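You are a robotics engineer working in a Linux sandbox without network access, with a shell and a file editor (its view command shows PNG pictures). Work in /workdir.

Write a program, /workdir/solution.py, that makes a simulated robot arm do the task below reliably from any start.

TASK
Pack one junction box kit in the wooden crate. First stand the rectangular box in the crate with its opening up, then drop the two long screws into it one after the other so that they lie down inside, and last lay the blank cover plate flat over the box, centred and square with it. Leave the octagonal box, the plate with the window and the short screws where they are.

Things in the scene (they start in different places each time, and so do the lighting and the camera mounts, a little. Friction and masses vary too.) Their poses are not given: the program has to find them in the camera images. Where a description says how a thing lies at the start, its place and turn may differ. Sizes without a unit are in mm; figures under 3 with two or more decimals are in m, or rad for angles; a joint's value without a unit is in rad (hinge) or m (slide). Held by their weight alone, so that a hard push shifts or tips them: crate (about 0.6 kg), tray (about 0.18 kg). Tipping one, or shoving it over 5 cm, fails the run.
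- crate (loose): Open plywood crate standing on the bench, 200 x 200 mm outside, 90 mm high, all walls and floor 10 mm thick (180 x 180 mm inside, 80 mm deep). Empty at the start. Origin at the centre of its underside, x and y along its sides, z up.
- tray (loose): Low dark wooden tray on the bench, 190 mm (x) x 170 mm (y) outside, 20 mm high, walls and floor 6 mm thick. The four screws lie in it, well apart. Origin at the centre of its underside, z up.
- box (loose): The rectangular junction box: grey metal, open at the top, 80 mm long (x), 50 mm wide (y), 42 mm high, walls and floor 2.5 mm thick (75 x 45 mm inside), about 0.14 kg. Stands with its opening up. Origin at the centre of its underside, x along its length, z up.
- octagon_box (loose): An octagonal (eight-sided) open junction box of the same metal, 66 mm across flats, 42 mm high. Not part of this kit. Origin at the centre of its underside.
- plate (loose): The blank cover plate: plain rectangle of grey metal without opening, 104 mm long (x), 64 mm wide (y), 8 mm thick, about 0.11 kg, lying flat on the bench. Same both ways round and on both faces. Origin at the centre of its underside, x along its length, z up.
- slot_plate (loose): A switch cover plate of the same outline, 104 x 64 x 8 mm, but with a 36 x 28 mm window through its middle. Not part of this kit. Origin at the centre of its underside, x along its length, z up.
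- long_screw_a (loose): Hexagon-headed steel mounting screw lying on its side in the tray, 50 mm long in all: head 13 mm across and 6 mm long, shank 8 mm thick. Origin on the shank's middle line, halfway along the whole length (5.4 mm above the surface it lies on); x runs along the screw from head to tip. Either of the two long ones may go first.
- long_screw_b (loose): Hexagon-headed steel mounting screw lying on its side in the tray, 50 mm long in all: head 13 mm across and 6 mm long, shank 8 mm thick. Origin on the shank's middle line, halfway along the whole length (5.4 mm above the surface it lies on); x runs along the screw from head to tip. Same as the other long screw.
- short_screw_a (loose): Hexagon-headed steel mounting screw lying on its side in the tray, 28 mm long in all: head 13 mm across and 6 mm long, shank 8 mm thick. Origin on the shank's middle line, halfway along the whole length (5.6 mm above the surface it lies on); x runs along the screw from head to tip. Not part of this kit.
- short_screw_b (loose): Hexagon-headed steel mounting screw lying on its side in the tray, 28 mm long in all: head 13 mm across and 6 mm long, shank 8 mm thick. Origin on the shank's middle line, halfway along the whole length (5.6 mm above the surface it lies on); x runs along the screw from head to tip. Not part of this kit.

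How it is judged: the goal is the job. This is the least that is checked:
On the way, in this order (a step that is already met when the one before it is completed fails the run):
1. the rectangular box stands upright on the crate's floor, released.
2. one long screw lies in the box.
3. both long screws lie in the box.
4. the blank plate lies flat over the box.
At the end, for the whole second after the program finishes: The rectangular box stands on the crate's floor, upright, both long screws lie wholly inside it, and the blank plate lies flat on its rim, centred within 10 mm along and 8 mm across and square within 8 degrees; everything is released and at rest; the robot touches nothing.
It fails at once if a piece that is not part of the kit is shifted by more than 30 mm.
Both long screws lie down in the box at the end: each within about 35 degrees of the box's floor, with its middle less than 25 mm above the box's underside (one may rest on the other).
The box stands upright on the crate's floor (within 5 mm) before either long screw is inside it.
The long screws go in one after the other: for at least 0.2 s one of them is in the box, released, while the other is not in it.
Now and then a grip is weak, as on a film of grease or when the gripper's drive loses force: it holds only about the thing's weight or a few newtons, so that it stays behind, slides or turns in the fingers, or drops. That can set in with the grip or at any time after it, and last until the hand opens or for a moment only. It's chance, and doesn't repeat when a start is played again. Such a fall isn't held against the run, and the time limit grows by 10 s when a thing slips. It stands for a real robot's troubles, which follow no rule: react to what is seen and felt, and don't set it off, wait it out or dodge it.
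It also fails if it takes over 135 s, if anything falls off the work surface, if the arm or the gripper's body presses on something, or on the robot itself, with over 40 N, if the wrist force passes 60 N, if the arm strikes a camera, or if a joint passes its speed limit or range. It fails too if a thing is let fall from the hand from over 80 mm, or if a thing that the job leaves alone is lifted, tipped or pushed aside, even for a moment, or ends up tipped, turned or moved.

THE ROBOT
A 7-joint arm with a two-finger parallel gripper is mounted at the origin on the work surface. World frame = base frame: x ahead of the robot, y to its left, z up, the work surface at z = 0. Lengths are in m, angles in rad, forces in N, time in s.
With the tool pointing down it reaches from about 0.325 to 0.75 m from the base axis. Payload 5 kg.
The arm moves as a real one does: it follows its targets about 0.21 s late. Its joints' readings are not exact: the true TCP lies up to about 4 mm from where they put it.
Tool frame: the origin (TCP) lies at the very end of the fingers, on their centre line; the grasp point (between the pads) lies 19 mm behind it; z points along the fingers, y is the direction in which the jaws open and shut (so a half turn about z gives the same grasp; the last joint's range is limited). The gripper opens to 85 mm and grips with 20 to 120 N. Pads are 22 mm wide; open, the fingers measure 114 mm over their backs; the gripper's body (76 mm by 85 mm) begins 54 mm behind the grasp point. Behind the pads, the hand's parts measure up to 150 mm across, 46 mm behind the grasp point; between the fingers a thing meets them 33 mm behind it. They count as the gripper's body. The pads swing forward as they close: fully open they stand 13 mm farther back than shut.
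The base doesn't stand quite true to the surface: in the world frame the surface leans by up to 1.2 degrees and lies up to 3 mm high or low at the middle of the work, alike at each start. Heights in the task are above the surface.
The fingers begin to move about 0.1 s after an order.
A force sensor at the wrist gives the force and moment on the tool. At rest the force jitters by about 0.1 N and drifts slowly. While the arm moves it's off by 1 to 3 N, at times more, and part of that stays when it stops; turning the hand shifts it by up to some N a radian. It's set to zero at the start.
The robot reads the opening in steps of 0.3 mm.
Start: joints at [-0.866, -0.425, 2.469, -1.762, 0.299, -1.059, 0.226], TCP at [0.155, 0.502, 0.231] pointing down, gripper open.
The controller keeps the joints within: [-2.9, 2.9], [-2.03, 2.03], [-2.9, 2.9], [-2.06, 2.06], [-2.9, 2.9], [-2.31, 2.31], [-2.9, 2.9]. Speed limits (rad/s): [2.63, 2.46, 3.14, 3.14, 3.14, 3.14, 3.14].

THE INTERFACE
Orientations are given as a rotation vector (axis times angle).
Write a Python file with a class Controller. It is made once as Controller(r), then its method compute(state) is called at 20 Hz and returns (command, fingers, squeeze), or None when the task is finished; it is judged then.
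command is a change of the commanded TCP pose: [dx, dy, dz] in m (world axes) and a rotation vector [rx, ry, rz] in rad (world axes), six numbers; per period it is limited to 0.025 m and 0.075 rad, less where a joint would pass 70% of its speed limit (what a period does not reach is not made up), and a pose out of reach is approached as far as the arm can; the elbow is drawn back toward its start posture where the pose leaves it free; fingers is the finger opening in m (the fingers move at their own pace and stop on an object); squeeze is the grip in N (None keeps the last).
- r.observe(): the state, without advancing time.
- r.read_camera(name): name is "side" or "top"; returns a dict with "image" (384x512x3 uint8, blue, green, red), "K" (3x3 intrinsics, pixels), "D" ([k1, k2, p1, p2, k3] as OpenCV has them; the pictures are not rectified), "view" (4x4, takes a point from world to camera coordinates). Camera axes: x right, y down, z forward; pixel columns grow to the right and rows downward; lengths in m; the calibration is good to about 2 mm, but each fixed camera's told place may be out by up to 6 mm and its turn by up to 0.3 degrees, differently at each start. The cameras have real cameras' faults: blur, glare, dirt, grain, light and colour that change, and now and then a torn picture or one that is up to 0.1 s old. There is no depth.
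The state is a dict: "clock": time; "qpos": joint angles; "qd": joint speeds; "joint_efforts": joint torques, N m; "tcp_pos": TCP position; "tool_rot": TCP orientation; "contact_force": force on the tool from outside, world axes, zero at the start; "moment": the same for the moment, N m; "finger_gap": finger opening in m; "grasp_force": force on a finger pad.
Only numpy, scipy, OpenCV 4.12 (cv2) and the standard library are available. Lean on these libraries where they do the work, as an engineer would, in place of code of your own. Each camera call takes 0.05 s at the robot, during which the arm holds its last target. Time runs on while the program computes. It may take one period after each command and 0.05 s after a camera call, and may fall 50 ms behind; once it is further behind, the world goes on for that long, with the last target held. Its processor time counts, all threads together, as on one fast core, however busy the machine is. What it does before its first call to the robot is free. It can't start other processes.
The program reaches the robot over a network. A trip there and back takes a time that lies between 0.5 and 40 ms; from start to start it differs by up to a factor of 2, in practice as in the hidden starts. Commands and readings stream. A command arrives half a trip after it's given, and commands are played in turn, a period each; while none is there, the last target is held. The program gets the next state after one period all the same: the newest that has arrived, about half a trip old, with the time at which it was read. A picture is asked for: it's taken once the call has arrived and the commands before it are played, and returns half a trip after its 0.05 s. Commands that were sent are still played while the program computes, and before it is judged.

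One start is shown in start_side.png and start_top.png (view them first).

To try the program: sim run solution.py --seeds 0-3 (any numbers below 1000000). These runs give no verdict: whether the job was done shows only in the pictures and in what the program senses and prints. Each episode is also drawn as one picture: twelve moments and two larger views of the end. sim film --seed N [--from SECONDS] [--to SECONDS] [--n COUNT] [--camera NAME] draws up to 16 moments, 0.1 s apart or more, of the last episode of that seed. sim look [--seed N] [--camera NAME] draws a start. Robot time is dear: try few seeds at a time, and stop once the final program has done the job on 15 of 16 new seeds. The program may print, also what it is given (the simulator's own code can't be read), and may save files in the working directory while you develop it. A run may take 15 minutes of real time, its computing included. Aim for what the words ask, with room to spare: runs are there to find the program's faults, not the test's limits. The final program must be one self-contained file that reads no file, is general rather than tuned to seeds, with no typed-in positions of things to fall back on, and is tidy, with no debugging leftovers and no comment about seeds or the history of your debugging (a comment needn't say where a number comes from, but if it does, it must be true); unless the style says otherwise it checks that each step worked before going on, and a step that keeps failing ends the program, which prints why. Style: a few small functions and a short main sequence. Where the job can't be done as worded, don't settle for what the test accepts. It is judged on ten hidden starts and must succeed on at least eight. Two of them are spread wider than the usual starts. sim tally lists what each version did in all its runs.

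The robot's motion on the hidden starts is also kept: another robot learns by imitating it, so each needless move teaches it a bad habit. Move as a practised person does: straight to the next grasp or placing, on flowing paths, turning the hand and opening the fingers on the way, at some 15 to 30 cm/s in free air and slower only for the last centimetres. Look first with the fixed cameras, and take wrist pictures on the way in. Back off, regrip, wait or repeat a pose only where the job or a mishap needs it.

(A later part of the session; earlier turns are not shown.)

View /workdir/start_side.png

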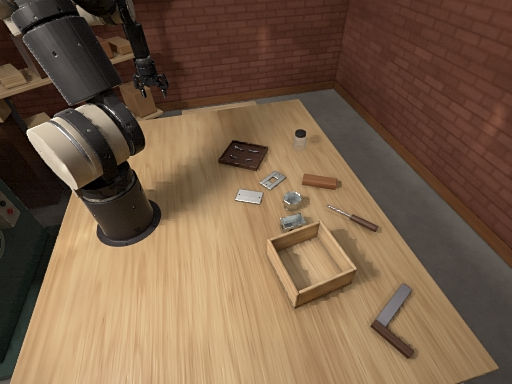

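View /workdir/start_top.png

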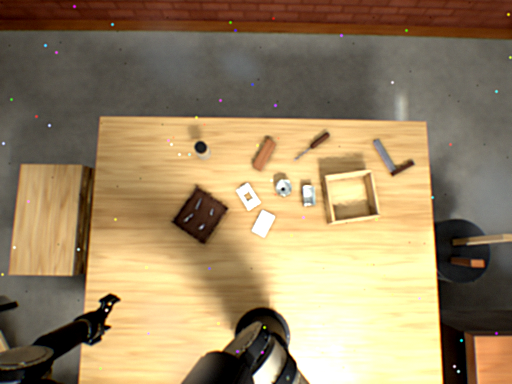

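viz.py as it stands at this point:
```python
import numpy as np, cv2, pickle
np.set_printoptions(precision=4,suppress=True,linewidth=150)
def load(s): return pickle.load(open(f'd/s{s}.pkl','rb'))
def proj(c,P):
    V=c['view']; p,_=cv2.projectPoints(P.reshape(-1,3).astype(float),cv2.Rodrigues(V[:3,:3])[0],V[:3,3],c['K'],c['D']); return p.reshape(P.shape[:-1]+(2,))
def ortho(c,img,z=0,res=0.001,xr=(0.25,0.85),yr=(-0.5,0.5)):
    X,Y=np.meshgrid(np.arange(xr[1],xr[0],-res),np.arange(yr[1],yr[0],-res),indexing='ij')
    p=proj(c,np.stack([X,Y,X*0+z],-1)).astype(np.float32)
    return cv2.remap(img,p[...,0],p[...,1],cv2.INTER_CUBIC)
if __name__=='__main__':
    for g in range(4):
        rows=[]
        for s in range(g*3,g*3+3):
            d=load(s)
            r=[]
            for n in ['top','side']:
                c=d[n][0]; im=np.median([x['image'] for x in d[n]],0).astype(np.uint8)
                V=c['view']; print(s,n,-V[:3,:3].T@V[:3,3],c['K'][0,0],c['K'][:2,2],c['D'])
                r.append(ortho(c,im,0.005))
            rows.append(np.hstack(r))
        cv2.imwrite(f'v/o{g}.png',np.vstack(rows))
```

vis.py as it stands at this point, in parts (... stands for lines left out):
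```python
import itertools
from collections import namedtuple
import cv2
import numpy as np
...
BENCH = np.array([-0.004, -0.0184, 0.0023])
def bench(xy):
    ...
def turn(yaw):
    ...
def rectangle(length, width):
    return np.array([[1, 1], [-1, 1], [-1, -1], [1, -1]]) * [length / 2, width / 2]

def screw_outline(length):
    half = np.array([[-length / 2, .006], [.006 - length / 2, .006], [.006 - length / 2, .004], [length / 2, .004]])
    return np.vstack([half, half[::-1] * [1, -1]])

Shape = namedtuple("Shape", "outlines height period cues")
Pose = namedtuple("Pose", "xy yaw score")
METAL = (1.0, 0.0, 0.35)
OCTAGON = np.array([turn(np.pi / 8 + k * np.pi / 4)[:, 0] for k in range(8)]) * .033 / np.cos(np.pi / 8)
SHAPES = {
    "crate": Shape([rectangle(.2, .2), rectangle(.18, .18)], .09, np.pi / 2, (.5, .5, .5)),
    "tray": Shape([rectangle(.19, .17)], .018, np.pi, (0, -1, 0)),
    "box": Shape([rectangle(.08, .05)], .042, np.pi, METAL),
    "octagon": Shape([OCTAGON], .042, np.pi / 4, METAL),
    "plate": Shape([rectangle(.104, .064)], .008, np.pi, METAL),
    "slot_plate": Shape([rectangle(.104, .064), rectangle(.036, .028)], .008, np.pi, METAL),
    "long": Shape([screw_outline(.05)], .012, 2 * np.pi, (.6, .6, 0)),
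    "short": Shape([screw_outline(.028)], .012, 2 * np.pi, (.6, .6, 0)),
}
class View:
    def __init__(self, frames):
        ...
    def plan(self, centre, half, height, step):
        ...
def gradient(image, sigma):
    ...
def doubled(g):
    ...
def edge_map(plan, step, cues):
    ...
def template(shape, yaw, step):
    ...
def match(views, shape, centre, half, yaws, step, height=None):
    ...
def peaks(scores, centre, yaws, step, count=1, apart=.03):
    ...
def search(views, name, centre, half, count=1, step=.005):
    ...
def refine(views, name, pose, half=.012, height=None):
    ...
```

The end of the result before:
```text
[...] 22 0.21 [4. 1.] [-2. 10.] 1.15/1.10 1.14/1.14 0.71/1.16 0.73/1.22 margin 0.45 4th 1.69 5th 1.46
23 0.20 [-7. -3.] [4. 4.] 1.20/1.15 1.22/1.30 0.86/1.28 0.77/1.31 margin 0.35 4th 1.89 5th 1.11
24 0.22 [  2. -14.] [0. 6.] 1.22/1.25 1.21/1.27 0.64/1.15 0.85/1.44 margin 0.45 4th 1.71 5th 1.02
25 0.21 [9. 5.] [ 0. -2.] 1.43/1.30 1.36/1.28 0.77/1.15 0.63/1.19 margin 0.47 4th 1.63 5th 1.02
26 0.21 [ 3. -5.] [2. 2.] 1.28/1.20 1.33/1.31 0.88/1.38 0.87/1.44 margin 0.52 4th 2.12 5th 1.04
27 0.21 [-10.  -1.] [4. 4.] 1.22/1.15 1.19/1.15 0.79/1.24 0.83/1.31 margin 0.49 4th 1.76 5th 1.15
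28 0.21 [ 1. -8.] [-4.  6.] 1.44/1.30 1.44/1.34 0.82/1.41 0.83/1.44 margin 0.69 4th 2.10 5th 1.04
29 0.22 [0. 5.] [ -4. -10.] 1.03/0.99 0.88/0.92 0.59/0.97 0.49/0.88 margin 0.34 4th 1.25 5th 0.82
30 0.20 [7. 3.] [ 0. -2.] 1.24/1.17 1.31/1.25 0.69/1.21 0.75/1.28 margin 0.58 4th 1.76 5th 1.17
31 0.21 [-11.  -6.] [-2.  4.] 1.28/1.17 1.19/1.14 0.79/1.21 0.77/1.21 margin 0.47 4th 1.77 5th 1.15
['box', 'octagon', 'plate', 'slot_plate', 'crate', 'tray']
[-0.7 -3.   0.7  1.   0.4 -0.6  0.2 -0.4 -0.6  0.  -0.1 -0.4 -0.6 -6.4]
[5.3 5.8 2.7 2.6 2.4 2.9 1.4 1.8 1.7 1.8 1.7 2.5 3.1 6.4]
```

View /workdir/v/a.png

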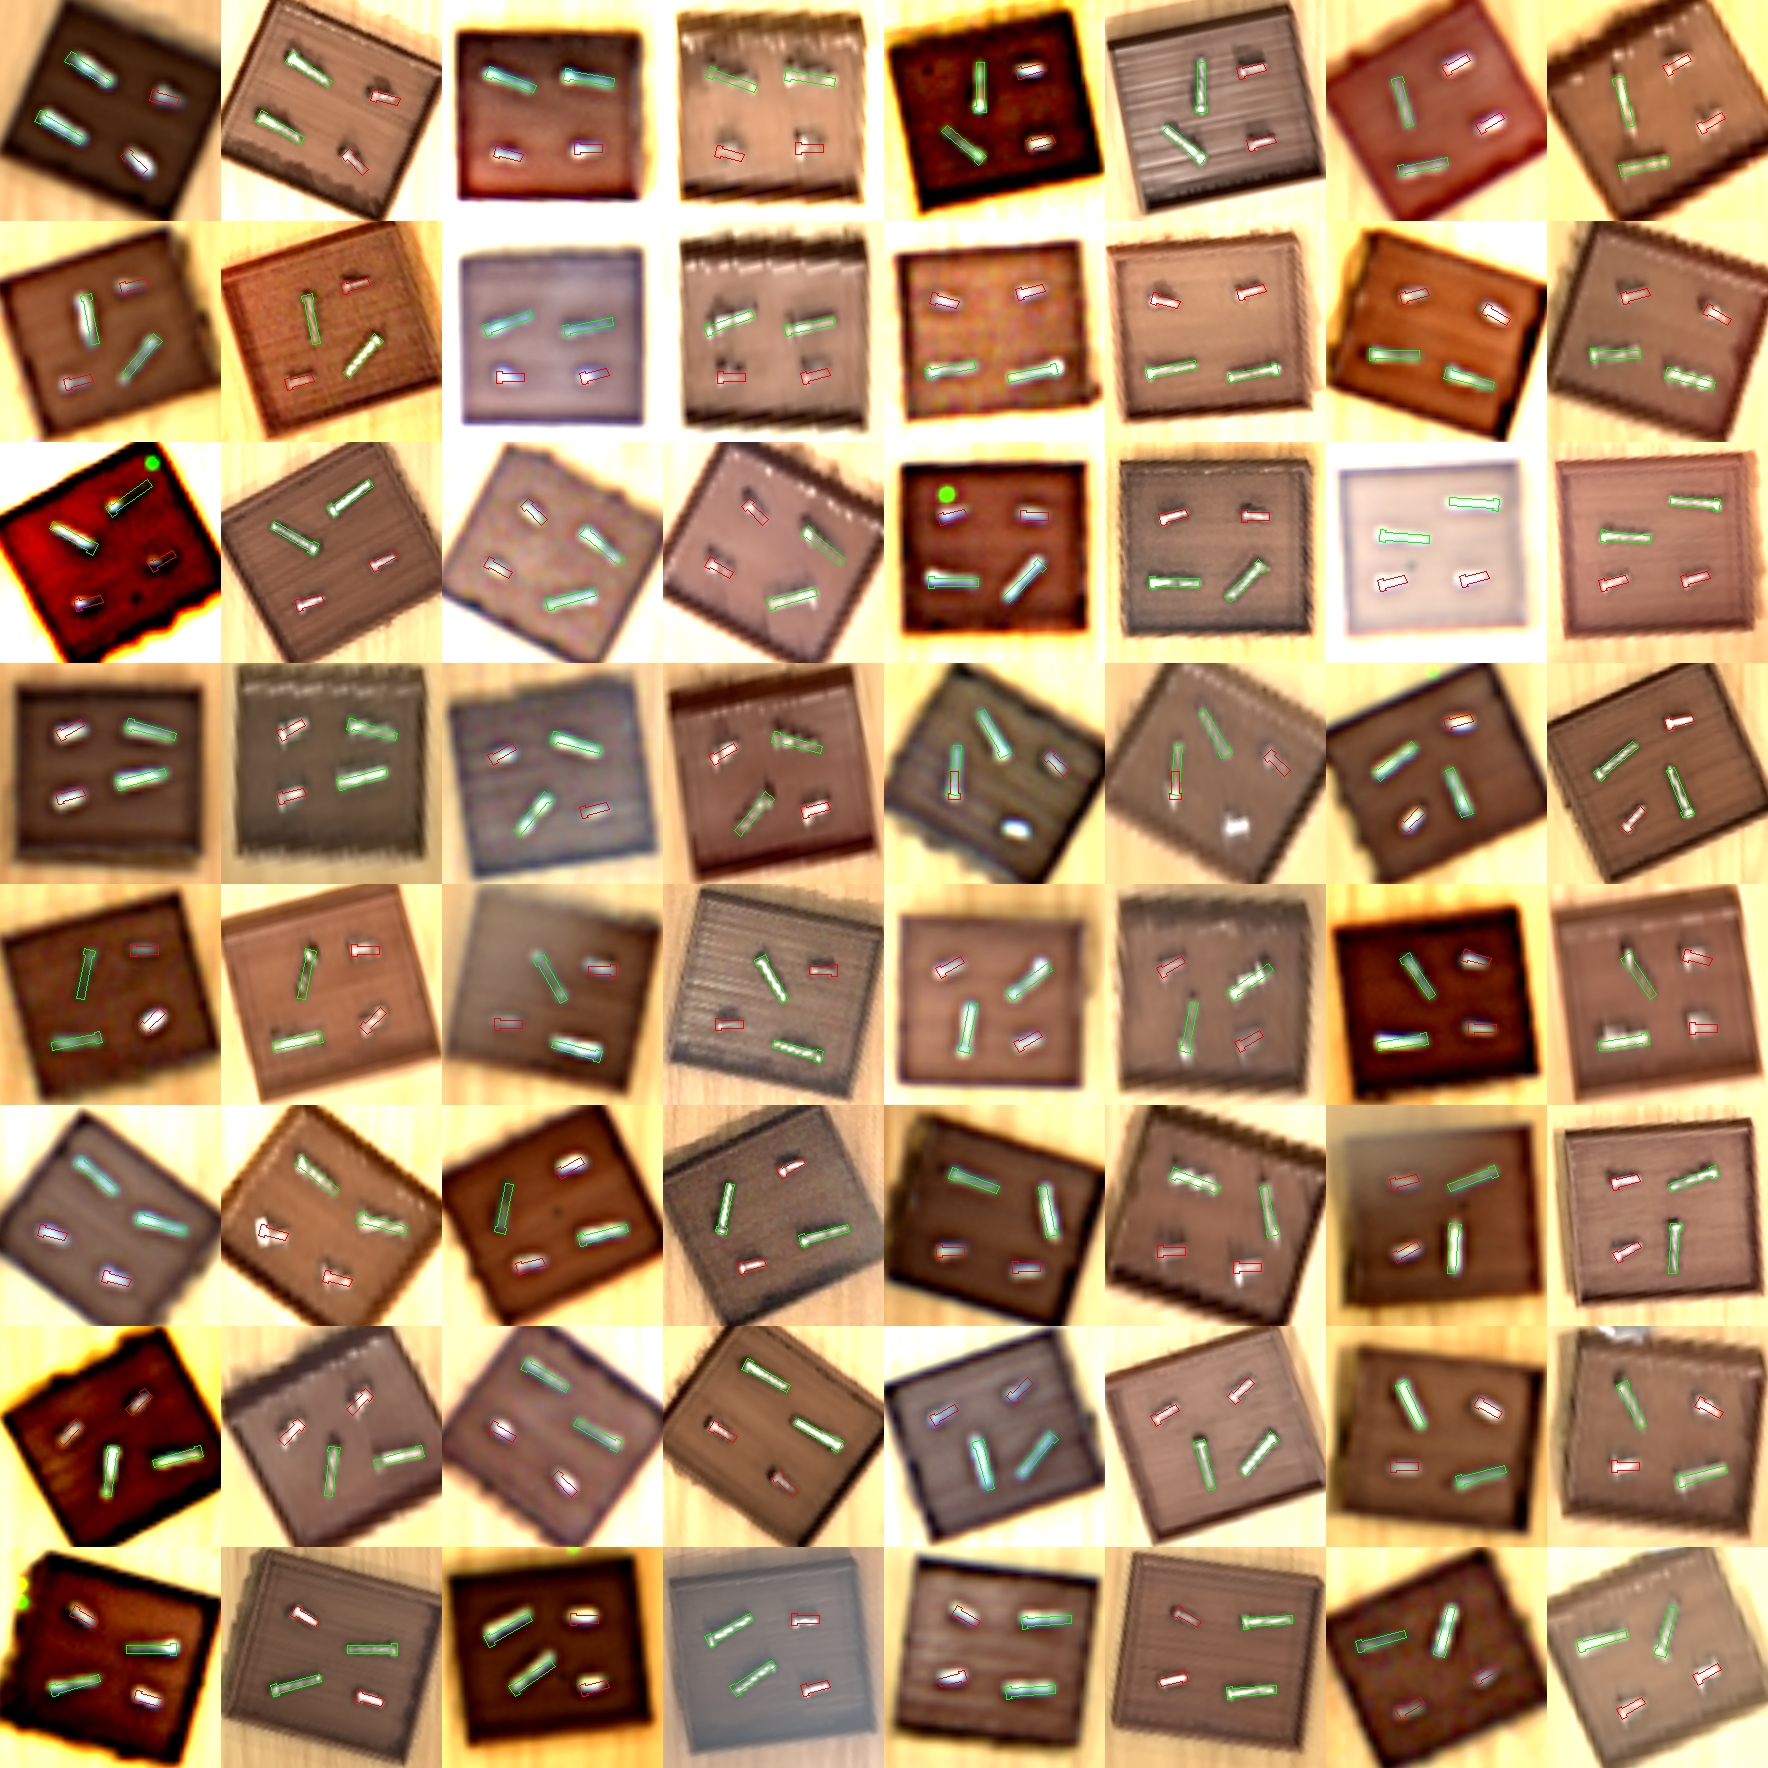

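```bash
cd /workdir; cat > solution.py <<'E'
"""Pack a junction box kit: box into the crate, two long screws into the box, blank plate on top.

Things are found by matching their outlines against plan views made from both fixed cameras.
Lengths are in m and angles in rad. A hand pose is (x, y, z, yaw), fingers pointing down.
"""
import itertools
from collections import deque, namedtuple

import cv2
import numpy as np
from scipy.ndimage import convolve1d
from scipy.spatial.transform import Rotation

PERIOD = 0.05
BENCH = np.array([-0.004, -0.0184, 0.0023])     # the bench's plane: slope in x, slope in y, offset
WORK_CENTRE, WORK_HALF = np.array([0.53, 0.0]), np.array([0.26, 0.57])
CRATE_FLOOR, TRAY_FLOOR, BOX_HEIGHT = 0.010, 0.006, 0.042
TRAVEL_HEIGHT = 0.145
FAST, VERTICAL, SLOW, CREEP, TURN_RATE = 0.28, 0.20, 0.04, 0.005, 1.1
SQUEEZE = 20.0
TRIES = 4


class Failure(Exception):
    """The job cannot go on."""


class Mishap(Exception):
    """A step did not work and may be tried again."""


# ---------------------------------------------------------------- geometry

def bench(xy):
    return BENCH[0] * xy[0] + BENCH[1] * xy[1] + BENCH[2]


def turn(yaw):
    return np.array([[np.cos(yaw), -np.sin(yaw)], [np.sin(yaw), np.cos(yaw)]])


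def wrap(angle, period=2 * np.pi):
    return (angle + period / 2) % period - period / 2


def rectangle(length, width):
    return np.array([[1, 1], [-1, 1], [-1, -1], [1, -1]]) * [length / 2, width / 2]


def screw_outline(length):
    side = np.array([[0, 0.006], [0.006, 0.006], [0.006, 0.004], [length, 0.004]]) - [length / 2, 0]
    return np.vstack([side, side[::-1] * [1, -1]])


# Outlines lie at `height` above the thing's underside and repeat after a turn of `period`.
# Cues weigh three kinds of edge: greyer inside, lighter inside, and any change of brightness.
Shape = namedtuple("Shape", "outlines height period cues")
Pose = namedtuple("Pose", "xy yaw level score")     # level: height of the underside above the bench
OCTAGON = np.array([turn((k + 0.5) * np.pi / 4)[:, 0] for k in range(8)]) * 0.033 / np.cos(np.pi / 8)
SHEET_METAL, STEEL = (1.0, 0.0, 0.35), (0.6, 0.6, 0.0)
SHAPES = {
    "crate": Shape([rectangle(0.2, 0.2), rectangle(0.18, 0.18)], 0.09, np.pi / 2, (0.5, 0.5, 0.5)),
    "tray": Shape([rectangle(0.19, 0.17)], 0.02, np.pi, (0.0, -1.0, 0.0)),
    "box": Shape([rectangle(0.08, 0.05)], BOX_HEIGHT, np.pi, SHEET_METAL),
    "octagon": Shape([OCTAGON], BOX_HEIGHT, np.pi / 4, SHEET_METAL),
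    "plate": Shape([rectangle(0.104, 0.064)], 0.008, np.pi, SHEET_METAL),
    "slot plate": Shape([rectangle(0.104, 0.064), rectangle(0.036, 0.028)], 0.008, np.pi, SHEET_METAL),
    "first screw": Shape([screw_outline(0.05)], 0.007, 2 * np.pi, STEEL),
    "short screw": Shape([screw_outline(0.028)], 0.007, 2 * np.pi, STEEL),
}
SHAPES["second screw"], SHAPES["other short screw"] = SHAPES["first screw"], SHAPES["short screw"]


def radius(shape):
    return np.linalg.norm(shape.outlines[0], axis=1).max()


def local(pose, xy):
    """World points in the frame of a pose."""
    return (xy - pose.xy) @ turn(pose.yaw)


# ---------------------------------------------------------------- vision

class View:
    """A few frames of one camera merged into one picture; `shift` corrects its told place."""

    def __init__(self, frames, shift):
        self.K, self.D, self.view = (np.asarray(frames[0][key], float) for key in ("K", "D", "view"))
        a, b, c = (frame["image"] for frame in frames)
        self.image = np.maximum(np.minimum(a, b), np.minimum(np.maximum(a, b), c)).astype(np.float32)
        self.shift = shift

    def plan(self, centre, half, height, step):
        """The picture as seen from above at a height over the bench; columns are x, rows are y."""
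        cells = np.round(np.ones(2) * half / step).astype(int)
        x, y = centre + self.shift - cells * step
        plane = [[step, 0, x], [0, step, y], [*(BENCH[:2] * step), bench((x, y)) + height], [0, 0, 1]]
        maps = cv2.initUndistortRectifyMap(self.K, self.D, np.linalg.inv(self.view[:3] @ plane),
                                           np.eye(3), tuple(2 * cells + 1), cv2.CV_32FC1)
        return cv2.remap(self.image, *maps, cv2.INTER_LINEAR, borderMode=cv2.BORDER_REPLICATE)


def grid(centre, half, step):
    """World coordinates of the cells of a plan view."""
    nx, ny = np.round(np.ones(2) * half / step).astype(int)
    return centre + np.dstack(np.meshgrid(np.arange(-nx, nx + 1), np.arange(-ny, ny + 1))) * step


def grey_and_light(plan):
    """Greyness (metal against wood) and brightness, as logarithms so that exposure drops out."""
    blue, green, red = cv2.split(np.log(plan + 8))
    return blue - red, (blue + green + red) / 3


def gradient(image, sigma):
    smooth = cv2.GaussianBlur(image, (0, 0), sigma)
    return np.dstack([cv2.Sobel(smooth, -1, 1, 0, scale=1 / 8), cv2.Sobel(smooth, -1, 0, 1, scale=1 / 8)])


def unsigned(edges):
    """Edge vectors with their angle doubled, so that opposite directions agree."""
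    x, y = edges[..., 0], edges[..., 1]
    return np.dstack([x * x - y * y, 2 * x * y]) / (np.sqrt(x * x + y * y)[..., None] + 1e-6)


def edge_map(plan, step, cues):
    """Edge vectors scaled by the local contrast: two channels with a sign, two without."""
    edges = []
    for channel, grain in zip(grey_and_light(plan), (4.0, 8.0)):
        g = gradient(channel, max(0.6, 0.0015 / step)) / step
        power = cv2.GaussianBlur(g[..., 0] ** 2 + g[..., 1] ** 2, (0, 0), 0.008 / step)
        edges.append(g / np.sqrt(power + grain ** 2)[..., None])
    grey, light = edges
    signed = cues[0] * grey + cues[1] * light
    return np.dstack([signed, cues[2] * unsigned(light)]) if cues[2] else signed


def template(shape, yaw, step):
    cells = int(radius(shape) / step) + 3
    mask = np.zeros((8 * cells + 4,) * 2, np.uint8)
    corners = [(outline @ turn(yaw).T / step + cells) * 4 + 1.5 for outline in shape.outlines]
    cv2.fillPoly(mask, [np.round(c * 16).astype(np.int32) for c in corners], 255, shift=4)
    g = gradient(cv2.resize(mask, None, fx=0.25, fy=0.25, interpolation=cv2.INTER_AREA).astype(np.float32), 0.6)
    g /= np.linalg.norm(g, axis=2).sum()
    return np.dstack([g, unsigned(g)]) if shape.cues[2] else g


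def match(views, shape, centre, half, level, yaws, step, count=1, allowed=None):
    """The `count` best separate poses of a shape within `half` of `centre`, over all views."""
    templates = [template(shape, yaw, step) for yaw in yaws]
    size = (np.round(np.asarray(half) / step) + len(templates[0]) // 2) * step
    edges = sum(edge_map(v.plan(centre, size, level + shape.height, step), step, shape.cues) for v in views)
    scores = np.array([cv2.matchTemplate(edges, t, cv2.TM_CCORR) for t in templates]) / len(views)
    best, places, found = scores.max(axis=0), grid(centre, half, step), []
    if allowed:
        best[~allowed(places)] = -1
    for _ in range(count):
        _, score, _, (col, row) = cv2.minMaxLoc(best)
        found.append(Pose(places[row, col], yaws[scores[:, row, col].argmax()], level, score))
        cv2.circle(best, (col, row), round(0.038 / step), -1, -1)
    return found


def search(views, shape, centre, half, level=0.0, count=1, allowed=None):
    """Coarse match at every turn."""
    step = 0.005 if radius(shape) > 0.03 else 0.002
    yaws = np.linspace(0, shape.period, int(shape.period * radius(shape) / (2.5 * step)) + 1, endpoint=False)
    return match(views, shape, centre, half, level, yaws, step, count, allowed)


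def refine(views, shape, pose, half=0.012):
    """Fine match near a pose."""
    step = 0.002 if radius(shape) > 0.1 else 0.001
    yaws = pose.yaw + np.arange(-4, 5) * min(0.002 / radius(shape), 0.06)
    return match(views, shape, pose.xy, half, pose.level, yaws, step)[0]


def find_large_things(views):
    """Rough poses; the four metal parts get the four separate places that suit them best together."""
    things = {name: search(views, SHAPES[name], WORK_CENTRE, WORK_HALF)[0] for name in ("crate", "tray")}
    names = ("box", "octagon", "plate", "slot plate")
    options = [search(views, SHAPES[name], WORK_CENTRE, WORK_HALF, count=4) for name in names]
    separate = (poses for poses in itertools.product(*options)
                if all(np.hypot(*(a.xy - b.xy)) > 0.05 for a, b in itertools.combinations(poses, 2)))
    return things | dict(zip(names, max(separate, key=lambda poses: sum(p.score for p in poses))))


def register(views, things):
    """Shift both views half way toward each other, by what each makes of the same things."""
    pairs = [[refine([view], SHAPES[name], pose, 0.016) for view in views]
             for name, pose in things.items() if name != "tray"]
    gaps = [b.xy - a.xy for a, b in pairs if min(a.score, b.score) > 0.8]
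    if gaps:
        gap = np.median(gaps, axis=0)
        views[0].shift, views[1].shift = views[0].shift - gap / 2, views[1].shift + gap / 2


def find_screws(views, tray):
    """The four screws; the two that look most like a long one, and least like a short one, are the kit's."""
    def inside(xy):
        return (np.abs(local(tray, xy)) < [0.078, 0.068]).all(axis=-1)

    long, short = SHAPES["first screw"], SHAPES["short screw"]
    as_long = search(views, long, tray.xy, 0.104, TRAY_FLOOR, 4, inside)
    as_short = [search(views, short, pose.xy, 0.016, TRAY_FLOOR)[0] for pose in as_long]
    a, b, c, d = np.argsort([q.score / 2 - p.score for p, q in zip(as_long, as_short)])
    return {"first screw": refine(views, long, as_long[a], 0.005),
            "second screw": refine(views, long, as_long[b], 0.005),
            "short screw": as_short[c], "other short screw": as_short[d]}


def survey(views):
    things = find_large_things(views)
    register(views, things)
    things = {name: refine(views, SHAPES[name], pose, 0.01) for name, pose in things.items()}
    return things | find_screws(views, things["tray"])


def find_clutter(views, pose, shape):
    """Points around a thing where both cameras see something that is not the bench's colour."""
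    half, step, odd = 0.1, 0.002, True
    for view in views:
        plan = view.plan(pose.xy, half, pose.level + 0.004, step)
        grey = grey_and_light(plan)[0]
        unlike = np.abs(grey - np.median(grey)) > 0.15
        odd = odd & (unlike | (plan.min(axis=2) > 245))
    places = grid(pose.xy, half, step)
    own = (np.abs(local(pose, places)) < shape.outlines[0].max(axis=0) + 0.006).all(axis=-1)
    return places[odd & ~own]


# ---------------------------------------------------------------- the hand

def swing(opening):
    """How far the fingertips stand back from the TCP at an opening."""
    return np.interp(opening, [0.01, 0.03, 0.05, 0.064, 0.076, 0.085], [0, 0.0004, 0.003, 0.006, 0.0094, 0.0126])


def flowing_path(start, legs):
    """Poses, one per period, along legs of (pose, speed), with corners and changes of speed smoothed."""
    poses, times = [start], [0.0]
    for pose, speed in legs:
        change = pose - poses[-1]
        times.append(times[-1] + max(np.linalg.norm(change[:3]) / speed, abs(change[3]) / TURN_RATE, 1e-6))
        poses.append(pose)
    window = np.hanning(13)[1:-1]
    clock = np.arange(-4, times[-1] / PERIOD + 6) * PERIOD
    path = np.column_stack([np.interp(clock, times, axis) for axis in np.transpose(poses)])
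    return convolve1d(path, window / window.sum(), axis=0, mode="nearest")


class Hand:
    """Motions are generators that yield one command per period."""
    LAGS = np.array([0.17, 0.21, 0.25, 0.29, 0.33])     # the arm is about at the mean of its goals this long ago
    LEVER = np.array([1, 1, 1, 0.2, 0.2, 0.2])          # makes angles comparable with lengths

    def __init__(self, state):
        self.state = state
        x_axis = Rotation.from_rotvec(state["tool_rot"]).apply([1, 0, 0])
        self.goal = np.append(state["tcp_pos"], np.arctan2(x_axis[1], x_axis[0]))
        self.goals = deque([(state["clock"], *self.goal)], maxlen=12)
        self.corrections = deque([np.zeros(6)], maxlen=5)
        self.forces = deque(maxlen=8)
        self.fingers = 0.085
        self.held_gap = None
        self.z_error = None

    def lost_motion(self):
        """What the arm has fallen short of its goals, as it does near a joint's limit."""
        times, *axes = np.transpose(self.goals)
        past = np.column_stack([np.interp(self.state["clock"] - self.LAGS, times, axis) for axis in axes])
        due, recent = past.mean(axis=0), past[1] - past[2]
        tool = Rotation.from_euler("xz", [np.pi, due[3]]) * Rotation.from_rotvec(self.state["tool_rot"]).inv()
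        error = np.append(due[:3] - self.state["tcp_pos"], tool.as_rotvec()) - sum(self.corrections)
        doubt = np.abs(np.insert(recent, 3, [0, 0]))
        error -= np.clip(error, -doubt, doubt)
        return 0.05 * error + 0.3 * (error - np.clip(error, -0.003 / self.LEVER, 0.003 / self.LEVER))

    def step(self, goal):
        self.corrections.append(self.lost_motion())
        command = np.insert(goal - self.goal, 3, [0, 0]) + self.corrections[-1]
        now = self.state["clock"]
        if now - self.goals[-1][0] > 1.5 * PERIOD:
            self.goals.append((now - PERIOD, *self.goal))
        self.goal = np.array(goal)
        self.goals.append((now, *goal))
        self.forces.append(self.state["contact_force"][2])
        yield command, self.fingers, SQUEEZE
        if self.held_gap and self.state["finger_gap"] < self.held_gap:
            self.held_gap = None
            raise Mishap("it slipped from the fingers")

    def wait(self, seconds):
        for _ in range(round(seconds / PERIOD)):
            yield from self.step(self.goal)

    def bumped(self):
        return self.state["contact_force"][2] - np.median(self.forces) > 4.0

    def yaw_for(self, xy, yaw, period=np.pi):
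        """Of the turns alike to `yaw`, the nearest one that keeps the last joint well within its range."""
        options = self.goal[3] + wrap(yaw - self.goal[3], period) + period * np.arange(-2, 3)
        options = options[np.abs(options - np.arctan2(xy[1], xy[0]) + 0.25) < 1.95]
        return options[np.abs(options - self.goal[3]).argmin()]

    def travel(self, xy, z, yaw, opening=None, slow_from=0.012, creep_from=0.0):
        """Up, across and down to a height over the bench. Stops and returns True on touching something."""
        here, floor = self.goal, bench(xy) + (self.z_error or 0.0)
        near = np.hypot(*(xy - here[:2])) < 0.02 and abs(yaw - here[3]) < 0.5
        top = max(here[2], floor + z + slow_from) if near else floor + TRAVEL_HEIGHT
        lifted = max(here[2], top if near else bench(here) + TRAVEL_HEIGHT)
        legs = [(np.array([*here[:2], lifted, here[3]]), VERTICAL), (np.array([*xy, top, yaw]), FAST)]
        for above, speed in ((creep_from + slow_from, VERTICAL), (creep_from, SLOW), (0.0, CREEP)):
            legs.append((np.array([*xy, min(top, floor + z + above), yaw]), speed))
        path = flowing_path(here, legs)
        for goal in [*path, *[path[-1]] * 4]:
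            if opening and goal[2] > min(top, lifted) - 0.02:
                self.fingers = opening
            yield from self.step(goal)
            if goal[2] < here[2] + 0.2 and goal[2] < top - 0.01 and np.hypot(*(goal[:2] - xy)) < 0.002 and self.bumped():
                return (yield from self.recoil())
        return False

    def recoil(self):
        """Take the load off a contact at once and come to rest just above it."""
        self.contact = self.state["tcp_pos"][2]
        for above in (0.004, 0.002, 0.002):
            yield from self.step(np.array([*self.goal[:2], self.contact + above, self.goal[3]]))
        return True

    def settle_fingers(self):
        gaps = deque(maxlen=3)
        for _ in range(30):
            yield from self.step(self.goal)
            gaps.append(self.state["finger_gap"])
            arrived = abs(gaps[-1] - self.fingers) < 0.002 or self.state["grasp_force"] > 5 > 1000 * self.fingers
            if arrived and len(gaps) == 3 and np.ptp(list(gaps)[1:]) < 0.0007:
                return

    def release(self, opening):
        self.held_gap, self.fingers = None, opening
        yield from self.settle_fingers()


# ---------------------------------------------------------------- the job

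# width: between the pads; tips: their height over the thing's underside; slides: allowed shifts along it
Grip = namedtuple("Grip", "width tips openings slides")
SCREW_GRIP = Grip(0.008, 0.002, (0.036, 0.030, 0.024), (0.0,))
GRIPS = {"box": Grip(0.05, 0.022, (0.08, 0.072), np.arange(-4, 5) * 0.005),
         "plate": Grip(0.064, 0.0025, (0.085, 0.08), np.arange(-7, 8) * 0.005),
         "first screw": SCREW_GRIP, "second screw": SCREW_GRIP}


class Cell:
    """The cameras and what is known of the things."""

    def __init__(self, robot):
        self.robot = robot
        self.shifts = [np.zeros(2), np.zeros(2)]
        self.first_views = self.look()
        self.things = survey(self.first_views)
        self.shifts = [view.shift for view in self.first_views]

    def look(self):
        frames = [[self.robot.read_camera(name) for name in ("top", "side")] for _ in range(3)]
        return [View(shots, shift) for shots, shift in zip(zip(*frames), self.shifts)]

    def obstacles(self, name):
        """Points (x, y, top) on everything but the named thing."""
        points = []
        for other, pose in self.things.items():
            for outline in SHAPES[other].outlines if other != name else ():
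                edge = np.linspace(outline, np.roll(outline, 1, axis=0), 20).reshape(-1, 2)
                top = pose.level + SHAPES[other].height
                points.append(np.insert(edge @ turn(pose.yaw).T + pose.xy, 2, top, axis=1))
        if self.things[name].level == 0:
            points.append(np.insert(find_clutter(self.first_views, self.things[name], SHAPES[name]), 2, 0.01, axis=1))
        return np.vstack(points)


def clearance(points, pose, tips, opening):
    """Least distance from the open hand at a pose to the obstacles that rise above its fingertips."""
    rise = points[:, 2] - pose.level - tips
    half = np.column_stack([np.interp(rise, [0, 0.035, 0.06, 0.073], [0.011, 0.014, 0.02, 0.04]),
                            np.interp(rise, [0, 0.03, 0.055], [0.009, 0.0145, 0.0325]) + opening / 2])
    return (np.abs(local(pose, points[:, :2])) - half).max(axis=1)[rise > -0.002].min(initial=1.0)


def plan_grip(cell, name):
    """The grip point and opening that are as central and as wide as the neighbours allow."""
    pose, grip, points = cell.things[name], GRIPS[name], cell.obstacles(name)

    def place(slide):
        return pose._replace(xy=pose.xy + turn(pose.yaw)[:, 0] * slide)

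    def merit(option):
        slide, opening = option
        return min(clearance(points, place(slide), grip.tips, opening), 0.009) + 0.3 * opening - 0.1 * abs(slide)

    slide, opening = max(itertools.product(grip.slides, grip.openings), key=merit)
    return place(slide).xy, opening


def pick(hand, cell, name):
    """Grip a thing; returns where its centre is in the hand, along the hand's x axis."""
    pose, grip = cell.things[name], GRIPS[name]
    xy, opening = plan_grip(cell, name)
    yaw = hand.yaw_for(xy, pose.yaw)
    if grip is SCREW_GRIP:
        if not (yield from hand.travel(xy, pose.level - 0.006, yaw, opening, 0.008, 0.011)):
            raise Mishap("nothing was felt under the fingers")
        hand.z_error = hand.contact + swing(opening) - bench(xy) - pose.level
        print(name, "z", hand.z_error, xy)
    elif (yield from hand.travel(xy, pose.level + grip.tips - swing(grip.width), yaw, opening)):
        raise Mishap("a finger came down on something")
    hand.fingers = 0.0
    yield from hand.step(hand.goal)
    cell.last_views = cell.look()
    yield from hand.settle_fingers()
    gap = hand.state["finger_gap"]
    print(name, "gap", gap, hand.state["grasp_force"], hand.state["clock"])
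    if not -0.003 < gap - grip.width < 0.007:
        raise Mishap("the fingers did not close on it")
    hand.held_gap = grip.width - 0.004
    return (pose.xy - xy) @ turn(yaw)[:, 0]


def put(hand, cell, name, target, offset, period=np.pi):
    grip = GRIPS[name]
    yaw = hand.yaw_for(target.xy, target.yaw, period)
    z = target.level + grip.tips - swing(grip.width) + 0.0015
    touched = yield from hand.travel(target.xy - offset * turn(yaw)[:, 0], z, yaw)
    print(name, "put", touched, hand.state["clock"])
    yield from hand.release(min(hand.state["finger_gap"] + (0.009 if grip is SCREW_GRIP else 0.016), 0.085))
    cell.things[name] = target._replace(yaw=yaw)


def job(hand, robot):
    cell = Cell(robot)
    hand.cell = cell
    yield from hand.step(hand.goal)
    things = cell.things
    offset = yield from pick(hand, cell, "box")
    yield from put(hand, cell, "box", things["crate"]._replace(level=CRATE_FLOOR), offset, np.pi / 2)
    for name in ("first screw", "second screw"):
        offset = yield from pick(hand, cell, name)
        yield from put(hand, cell, name, things["box"]._replace(level=CRATE_FLOOR + 0.024), offset)
    offset = yield from pick(hand, cell, "plate")
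    yield from put(hand, cell, "plate", things["box"]._replace(level=CRATE_FLOOR + BOX_HEIGHT), offset)
    for goal in flowing_path(hand.goal, [(hand.goal + [0, 0, 0.13, 0], VERTICAL)]):
        yield from hand.step(goal)
    yield from hand.wait(0.15)
    cell.look()


class Controller:
    def __init__(self, robot):
        cv2.setNumThreads(1)
        self.hand = Hand(robot.observe())
        self.steps = job(self.hand, robot)

    def compute(self, state):
        self.hand.state = state
        try:
            return next(self.steps, None)
        except (Failure, Mishap) as reason:
            print("Stopped:", reason)
            return None
E
cat > t3.py <<'E'
import time
from solution import *
from viz import load
cv2.setNumThreads(1)
np.set_printoptions(precision=1,suppress=True,linewidth=200)
class Fake:
    def __init__(s,d): s.d=d; s.i={'top':0,'side':0}
    def read_camera(s,n): s.i[n]+=1; return s.d[n][(s.i[n]-1)%len(s.d[n])]
if __name__=='__main__':
  tiles=[]
  for s in range(32):
    d=load(s); t=time.process_time(); c=Cell(Fake(d)); t=time.process_time()-t
    out=[]
    im=np.clip(c.first_views[0 if s not in(11,) else 1].plan(WORK_CENTRE,WORK_HALF,.005,.002),0,255).astype(np.uint8)
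    px=lambda p:np.round((p-WORK_CENTRE+WORK_HALF)/.002).astype(np.int32)
    for n,g in GRIPS.items():
        xy,o=plan_grip(c,n); p=c.things[n]
        out.append('%s %.2f sl %.0f op %.0f cl %.0f'%(n[:5],p.score,np.hypot(*(xy-p.xy))*1000,o*1000,1000*clearance(c.obstacles(n),p._replace(xy=xy),g.tips,o)))
        for sg in (1,-1): cv2.polylines(im,[px((rectangle(.022,.009)+[0,sg*(o/2+.0045)])@turn(p.yaw).T+xy)],True,(255,0,0))
    for q in px(c.obstacles('plate')[:,:2]): cv2.circle(im,tuple(map(int,q)),0,(0,255,0))
    tiles.append(im)
    print(s,'%.2f'%t,' | '.join(out),'| %.2f %.2f'%(c.things['short screw'].score,c.things['other short screw'].score))
  cv2.imwrite('v/a.png',np.vstack([np.hstack(tiles[i:i+8]) for i in range(0,32,8)]))
E
python3 t3.py
```

View /workdir/v/a.png

```text
0 1.31 box 1.57 sl 0 op 80 cl 53 | plate 2.05 sl 25 op 85 cl 11 | first 1.20 sl 0 op 36 cl 24 | secon 1.10 sl 0 op 36 cl 16 | 1.06 0.99
1 1.32 box 1.34 sl 0 op 80 cl 59 | plate 1.72 sl 0 op 85 cl 40 | first 0.99 sl 0 op 36 cl 24 | secon 0.97 sl 0 op 36 cl 21 | 0.84 1.10
2 1.31 box 1.47 sl 0 op 80 cl 51 | plate 1.89 sl 0 op 85 cl 22 | first 1.48 sl 0 op 30 cl 9 | secon 1.62 sl 0 op 24 cl 10 | 1.28 1.25
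3 1.29 box 1.29 sl 0 op 80 cl 19 | plate 2.01 sl 15 op 85 cl 10 | first 1.42 sl 0 op 36 cl 20 | secon 1.16 sl 0 op 36 cl 9 | 0.73 1.25
4 1.29 box 1.41 sl 0 op 80 cl 41 | plate 1.91 sl 0 op 85 cl 13 | first 1.45 sl 0 op 36 cl 11 | secon 1.27 sl 0 op 36 cl 11 | 1.13 1.02
5 1.26 box 1.49 sl 0 op 80 cl 34 | plate 1.94 sl 0 op 85 cl 43 | first 0.87 sl 0 op 36 cl 7 | secon 0.99 sl 0 op 36 cl 10 | 0.63 0.62
6 1.27 box 1.32 sl 0 op 80 cl 63 | plate 1.92 sl 0 op 85 cl 20 | first 1.52 sl 0 op 36 cl 12 | secon 1.39 sl 0 op 24 cl 7 | 1.26 1.30
7 1.29 box 1.34 sl 0 op 80 cl 63 | plate 1.90 sl 0 op 85 cl 68 | first 1.25 sl 0 op 36 cl 10 | secon 1.17 sl 0 op 36 cl 13 | 1.07 1.05
8 1.29 box 1.41 sl 0 op 80 cl 61 | plate 1.77 sl 5 op 85 cl -11 | first 1.43 sl 0 op 36 cl 10 | secon 1.11 sl 0 op 36 cl 18 | 1.09 0.95
9 1.31 box 1.32 sl 0 op 80 cl 43 | plate 1.73 sl 10 op 85 cl 9 | first 1.21 sl 0 op 36 cl 18 | secon 1.06 sl 0 op 36 cl 11 | 0.90 1.06
10 1.27 box 1.50 sl 0 op 80 cl 105 | plate 1.69 sl 0 op 85 cl 21 | first 1.31 sl 0 op 36 cl 26 | secon 1.34 sl 0 op 36 cl 19 | 1.30 1.14
11 1.26 box 0.79 sl 0 op 80 cl 25 | plate 0.86 sl 0 op 85 cl 17 | first 1.29 sl 0 op 30 cl 9 | secon 1.24 sl 0 op 36 cl 10 | 1.24 1.23
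12 1.30 box 1.51 sl 0 op 80 cl 105 | plate 1.88 sl 35 op 85 cl 2 | first 1.14 sl 0 op 36 cl 7 | secon 1.09 sl 0 op 36 cl 11 | 1.14 1.13
13 1.30 box 1.60 sl 0 op 80 cl 54 | plate 2.02 sl 0 op 85 cl 17 | first 0.95 sl 0 op 36 cl 23 | secon 0.96 sl 0 op 36 cl 14 | 1.01 1.07
14 1.28 box 1.61 sl 0 op 80 cl 123 | plate 2.00 sl 0 op 85 cl 10 | first 1.27 sl 0 op 30 cl 8 | secon 1.31 sl 0 op 36 cl 12 | 1.13 1.07
15 1.20 box 1.47 sl 0 op 80 cl 107 | plate 1.77 sl 0 op 85 cl 35 | first 1.34 sl 0 op 36 cl 10 | secon 1.39 sl 0 op 36 cl 18 | 1.39 1.26
16 1.18 box 1.49 sl 0 op 80 cl 58 | plate 1.80 sl 0 op 85 cl 23 | first 1.21 sl 0 op 36 cl 12 | secon 0.98 sl 0 op 36 cl 17 | 1.13 1.30
17 1.24 box 1.41 sl 0 op 80 cl 22 | plate 1.81 sl 0 op 85 cl 31 | first 1.42 sl 0 op 30 cl 7 | secon 1.21 sl 0 op 24 cl 8 | 1.17 1.15
18 1.29 box 1.48 sl 0 op 80 cl 110 | plate 1.35 sl 0 op 85 cl 43 | first 1.13 sl 0 op 36 cl 21 | secon 0.92 sl 0 op 36 cl 16 | 0.97 1.01
19 1.31 box 1.44 sl 0 op 80 cl 87 | plate 1.88 sl 0 op 85 cl 35 | first 1.05 sl 0 op 36 cl 17 | secon 0.86 sl 0 op 36 cl 11 | 0.65 1.13
20 1.29 box 1.53 sl 20 op 80 cl 8 | plate 1.53 sl 0 op 85 cl 37 | first 1.34 sl 0 op 36 cl 16 | secon 1.17 sl 0 op 36 cl 13 | 1.15 1.28
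21 1.28 box 1.44 sl 0 op 80 cl 49 | plate 2.07 sl 0 op 85 cl 32 | first 1.38 sl 0 op 36 cl 19 | secon 1.23 sl 0 op 36 cl 11 | 1.13 1.18
22 1.31 box 1.40 sl 0 op 80 cl 121 | plate 2.02 sl 0 op 85 cl 41 | first 1.12 sl 0 op 36 cl 11 | secon 0.79 sl 0 op 36 cl 15 | 0.56 1.07
23 1.31 box 1.32 sl 0 op 80 cl 96 | plate 1.92 sl 0 op 85 cl 21 | first 1.35 sl 0 op 36 cl 18 | secon 1.22 sl 0 op 30 cl 7 | 1.27 1.29
24 1.28 box 1.43 sl 0 op 80 cl 95 | plate 2.09 sl 0 op 85 cl 57 | first 1.34 sl 0 op 36 cl 11 | secon 1.19 sl 0 op 36 cl 12 | 1.29 1.06
25 1.30 box 1.35 sl 0 op 80 cl 160 | plate 1.72 sl 0 op 85 cl 66 | first 1.50 sl 0 op 36 cl 24 | secon 1.43 sl 0 op 36 cl 10 | 1.22 1.17
26 1.27 box 1.55 sl 10 op 80 cl 9 | plate 1.89 sl 0 op 85 cl 38 | first 1.48 sl 0 op 36 cl 15 | secon 1.31 sl 0 op 24 cl 10 | 1.38 1.33
27 1.27 box 1.47 sl 0 op 80 cl 18 | plate 1.56 sl 0 op 85 cl 53 | first 1.27 sl 0 op 36 cl 15 | secon 1.26 sl 0 op 36 cl 26 | 1.20 1.29
28 1.27 box 1.55 sl 0 op 80 cl 129 | plate 1.73 sl 5 op 85 cl -10 | first 1.13 sl 0 op 36 cl 11 | secon 0.93 sl 0 op 36 cl 12 | 1.15 0.98
29 1.25 box 1.39 sl 0 op 80 cl 75 | plate 1.79 sl 0 op 80 cl 9 | first 0.78 sl 0 op 36 cl 16 | secon 0.82 sl 0 op 36 cl 16 | 0.81 0.77
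30 1.29 box 1.39 sl 0 op 80 cl 68 | plate 1.90 sl 0 op 85 cl 32 | first 1.47 sl 0 op 36 cl 10 | secon 1.38 sl 0 op 36 cl 23 | 1.30 1.25
31 1.26 box 1.54 sl 0 op 80 cl 63 | plate 1.64 sl 30 op 85 cl 9 | first 1.32 sl 0 op 36 cl 19 | secon 1.15 sl 0 op 36 cl 8 | 1.25 1.27
```

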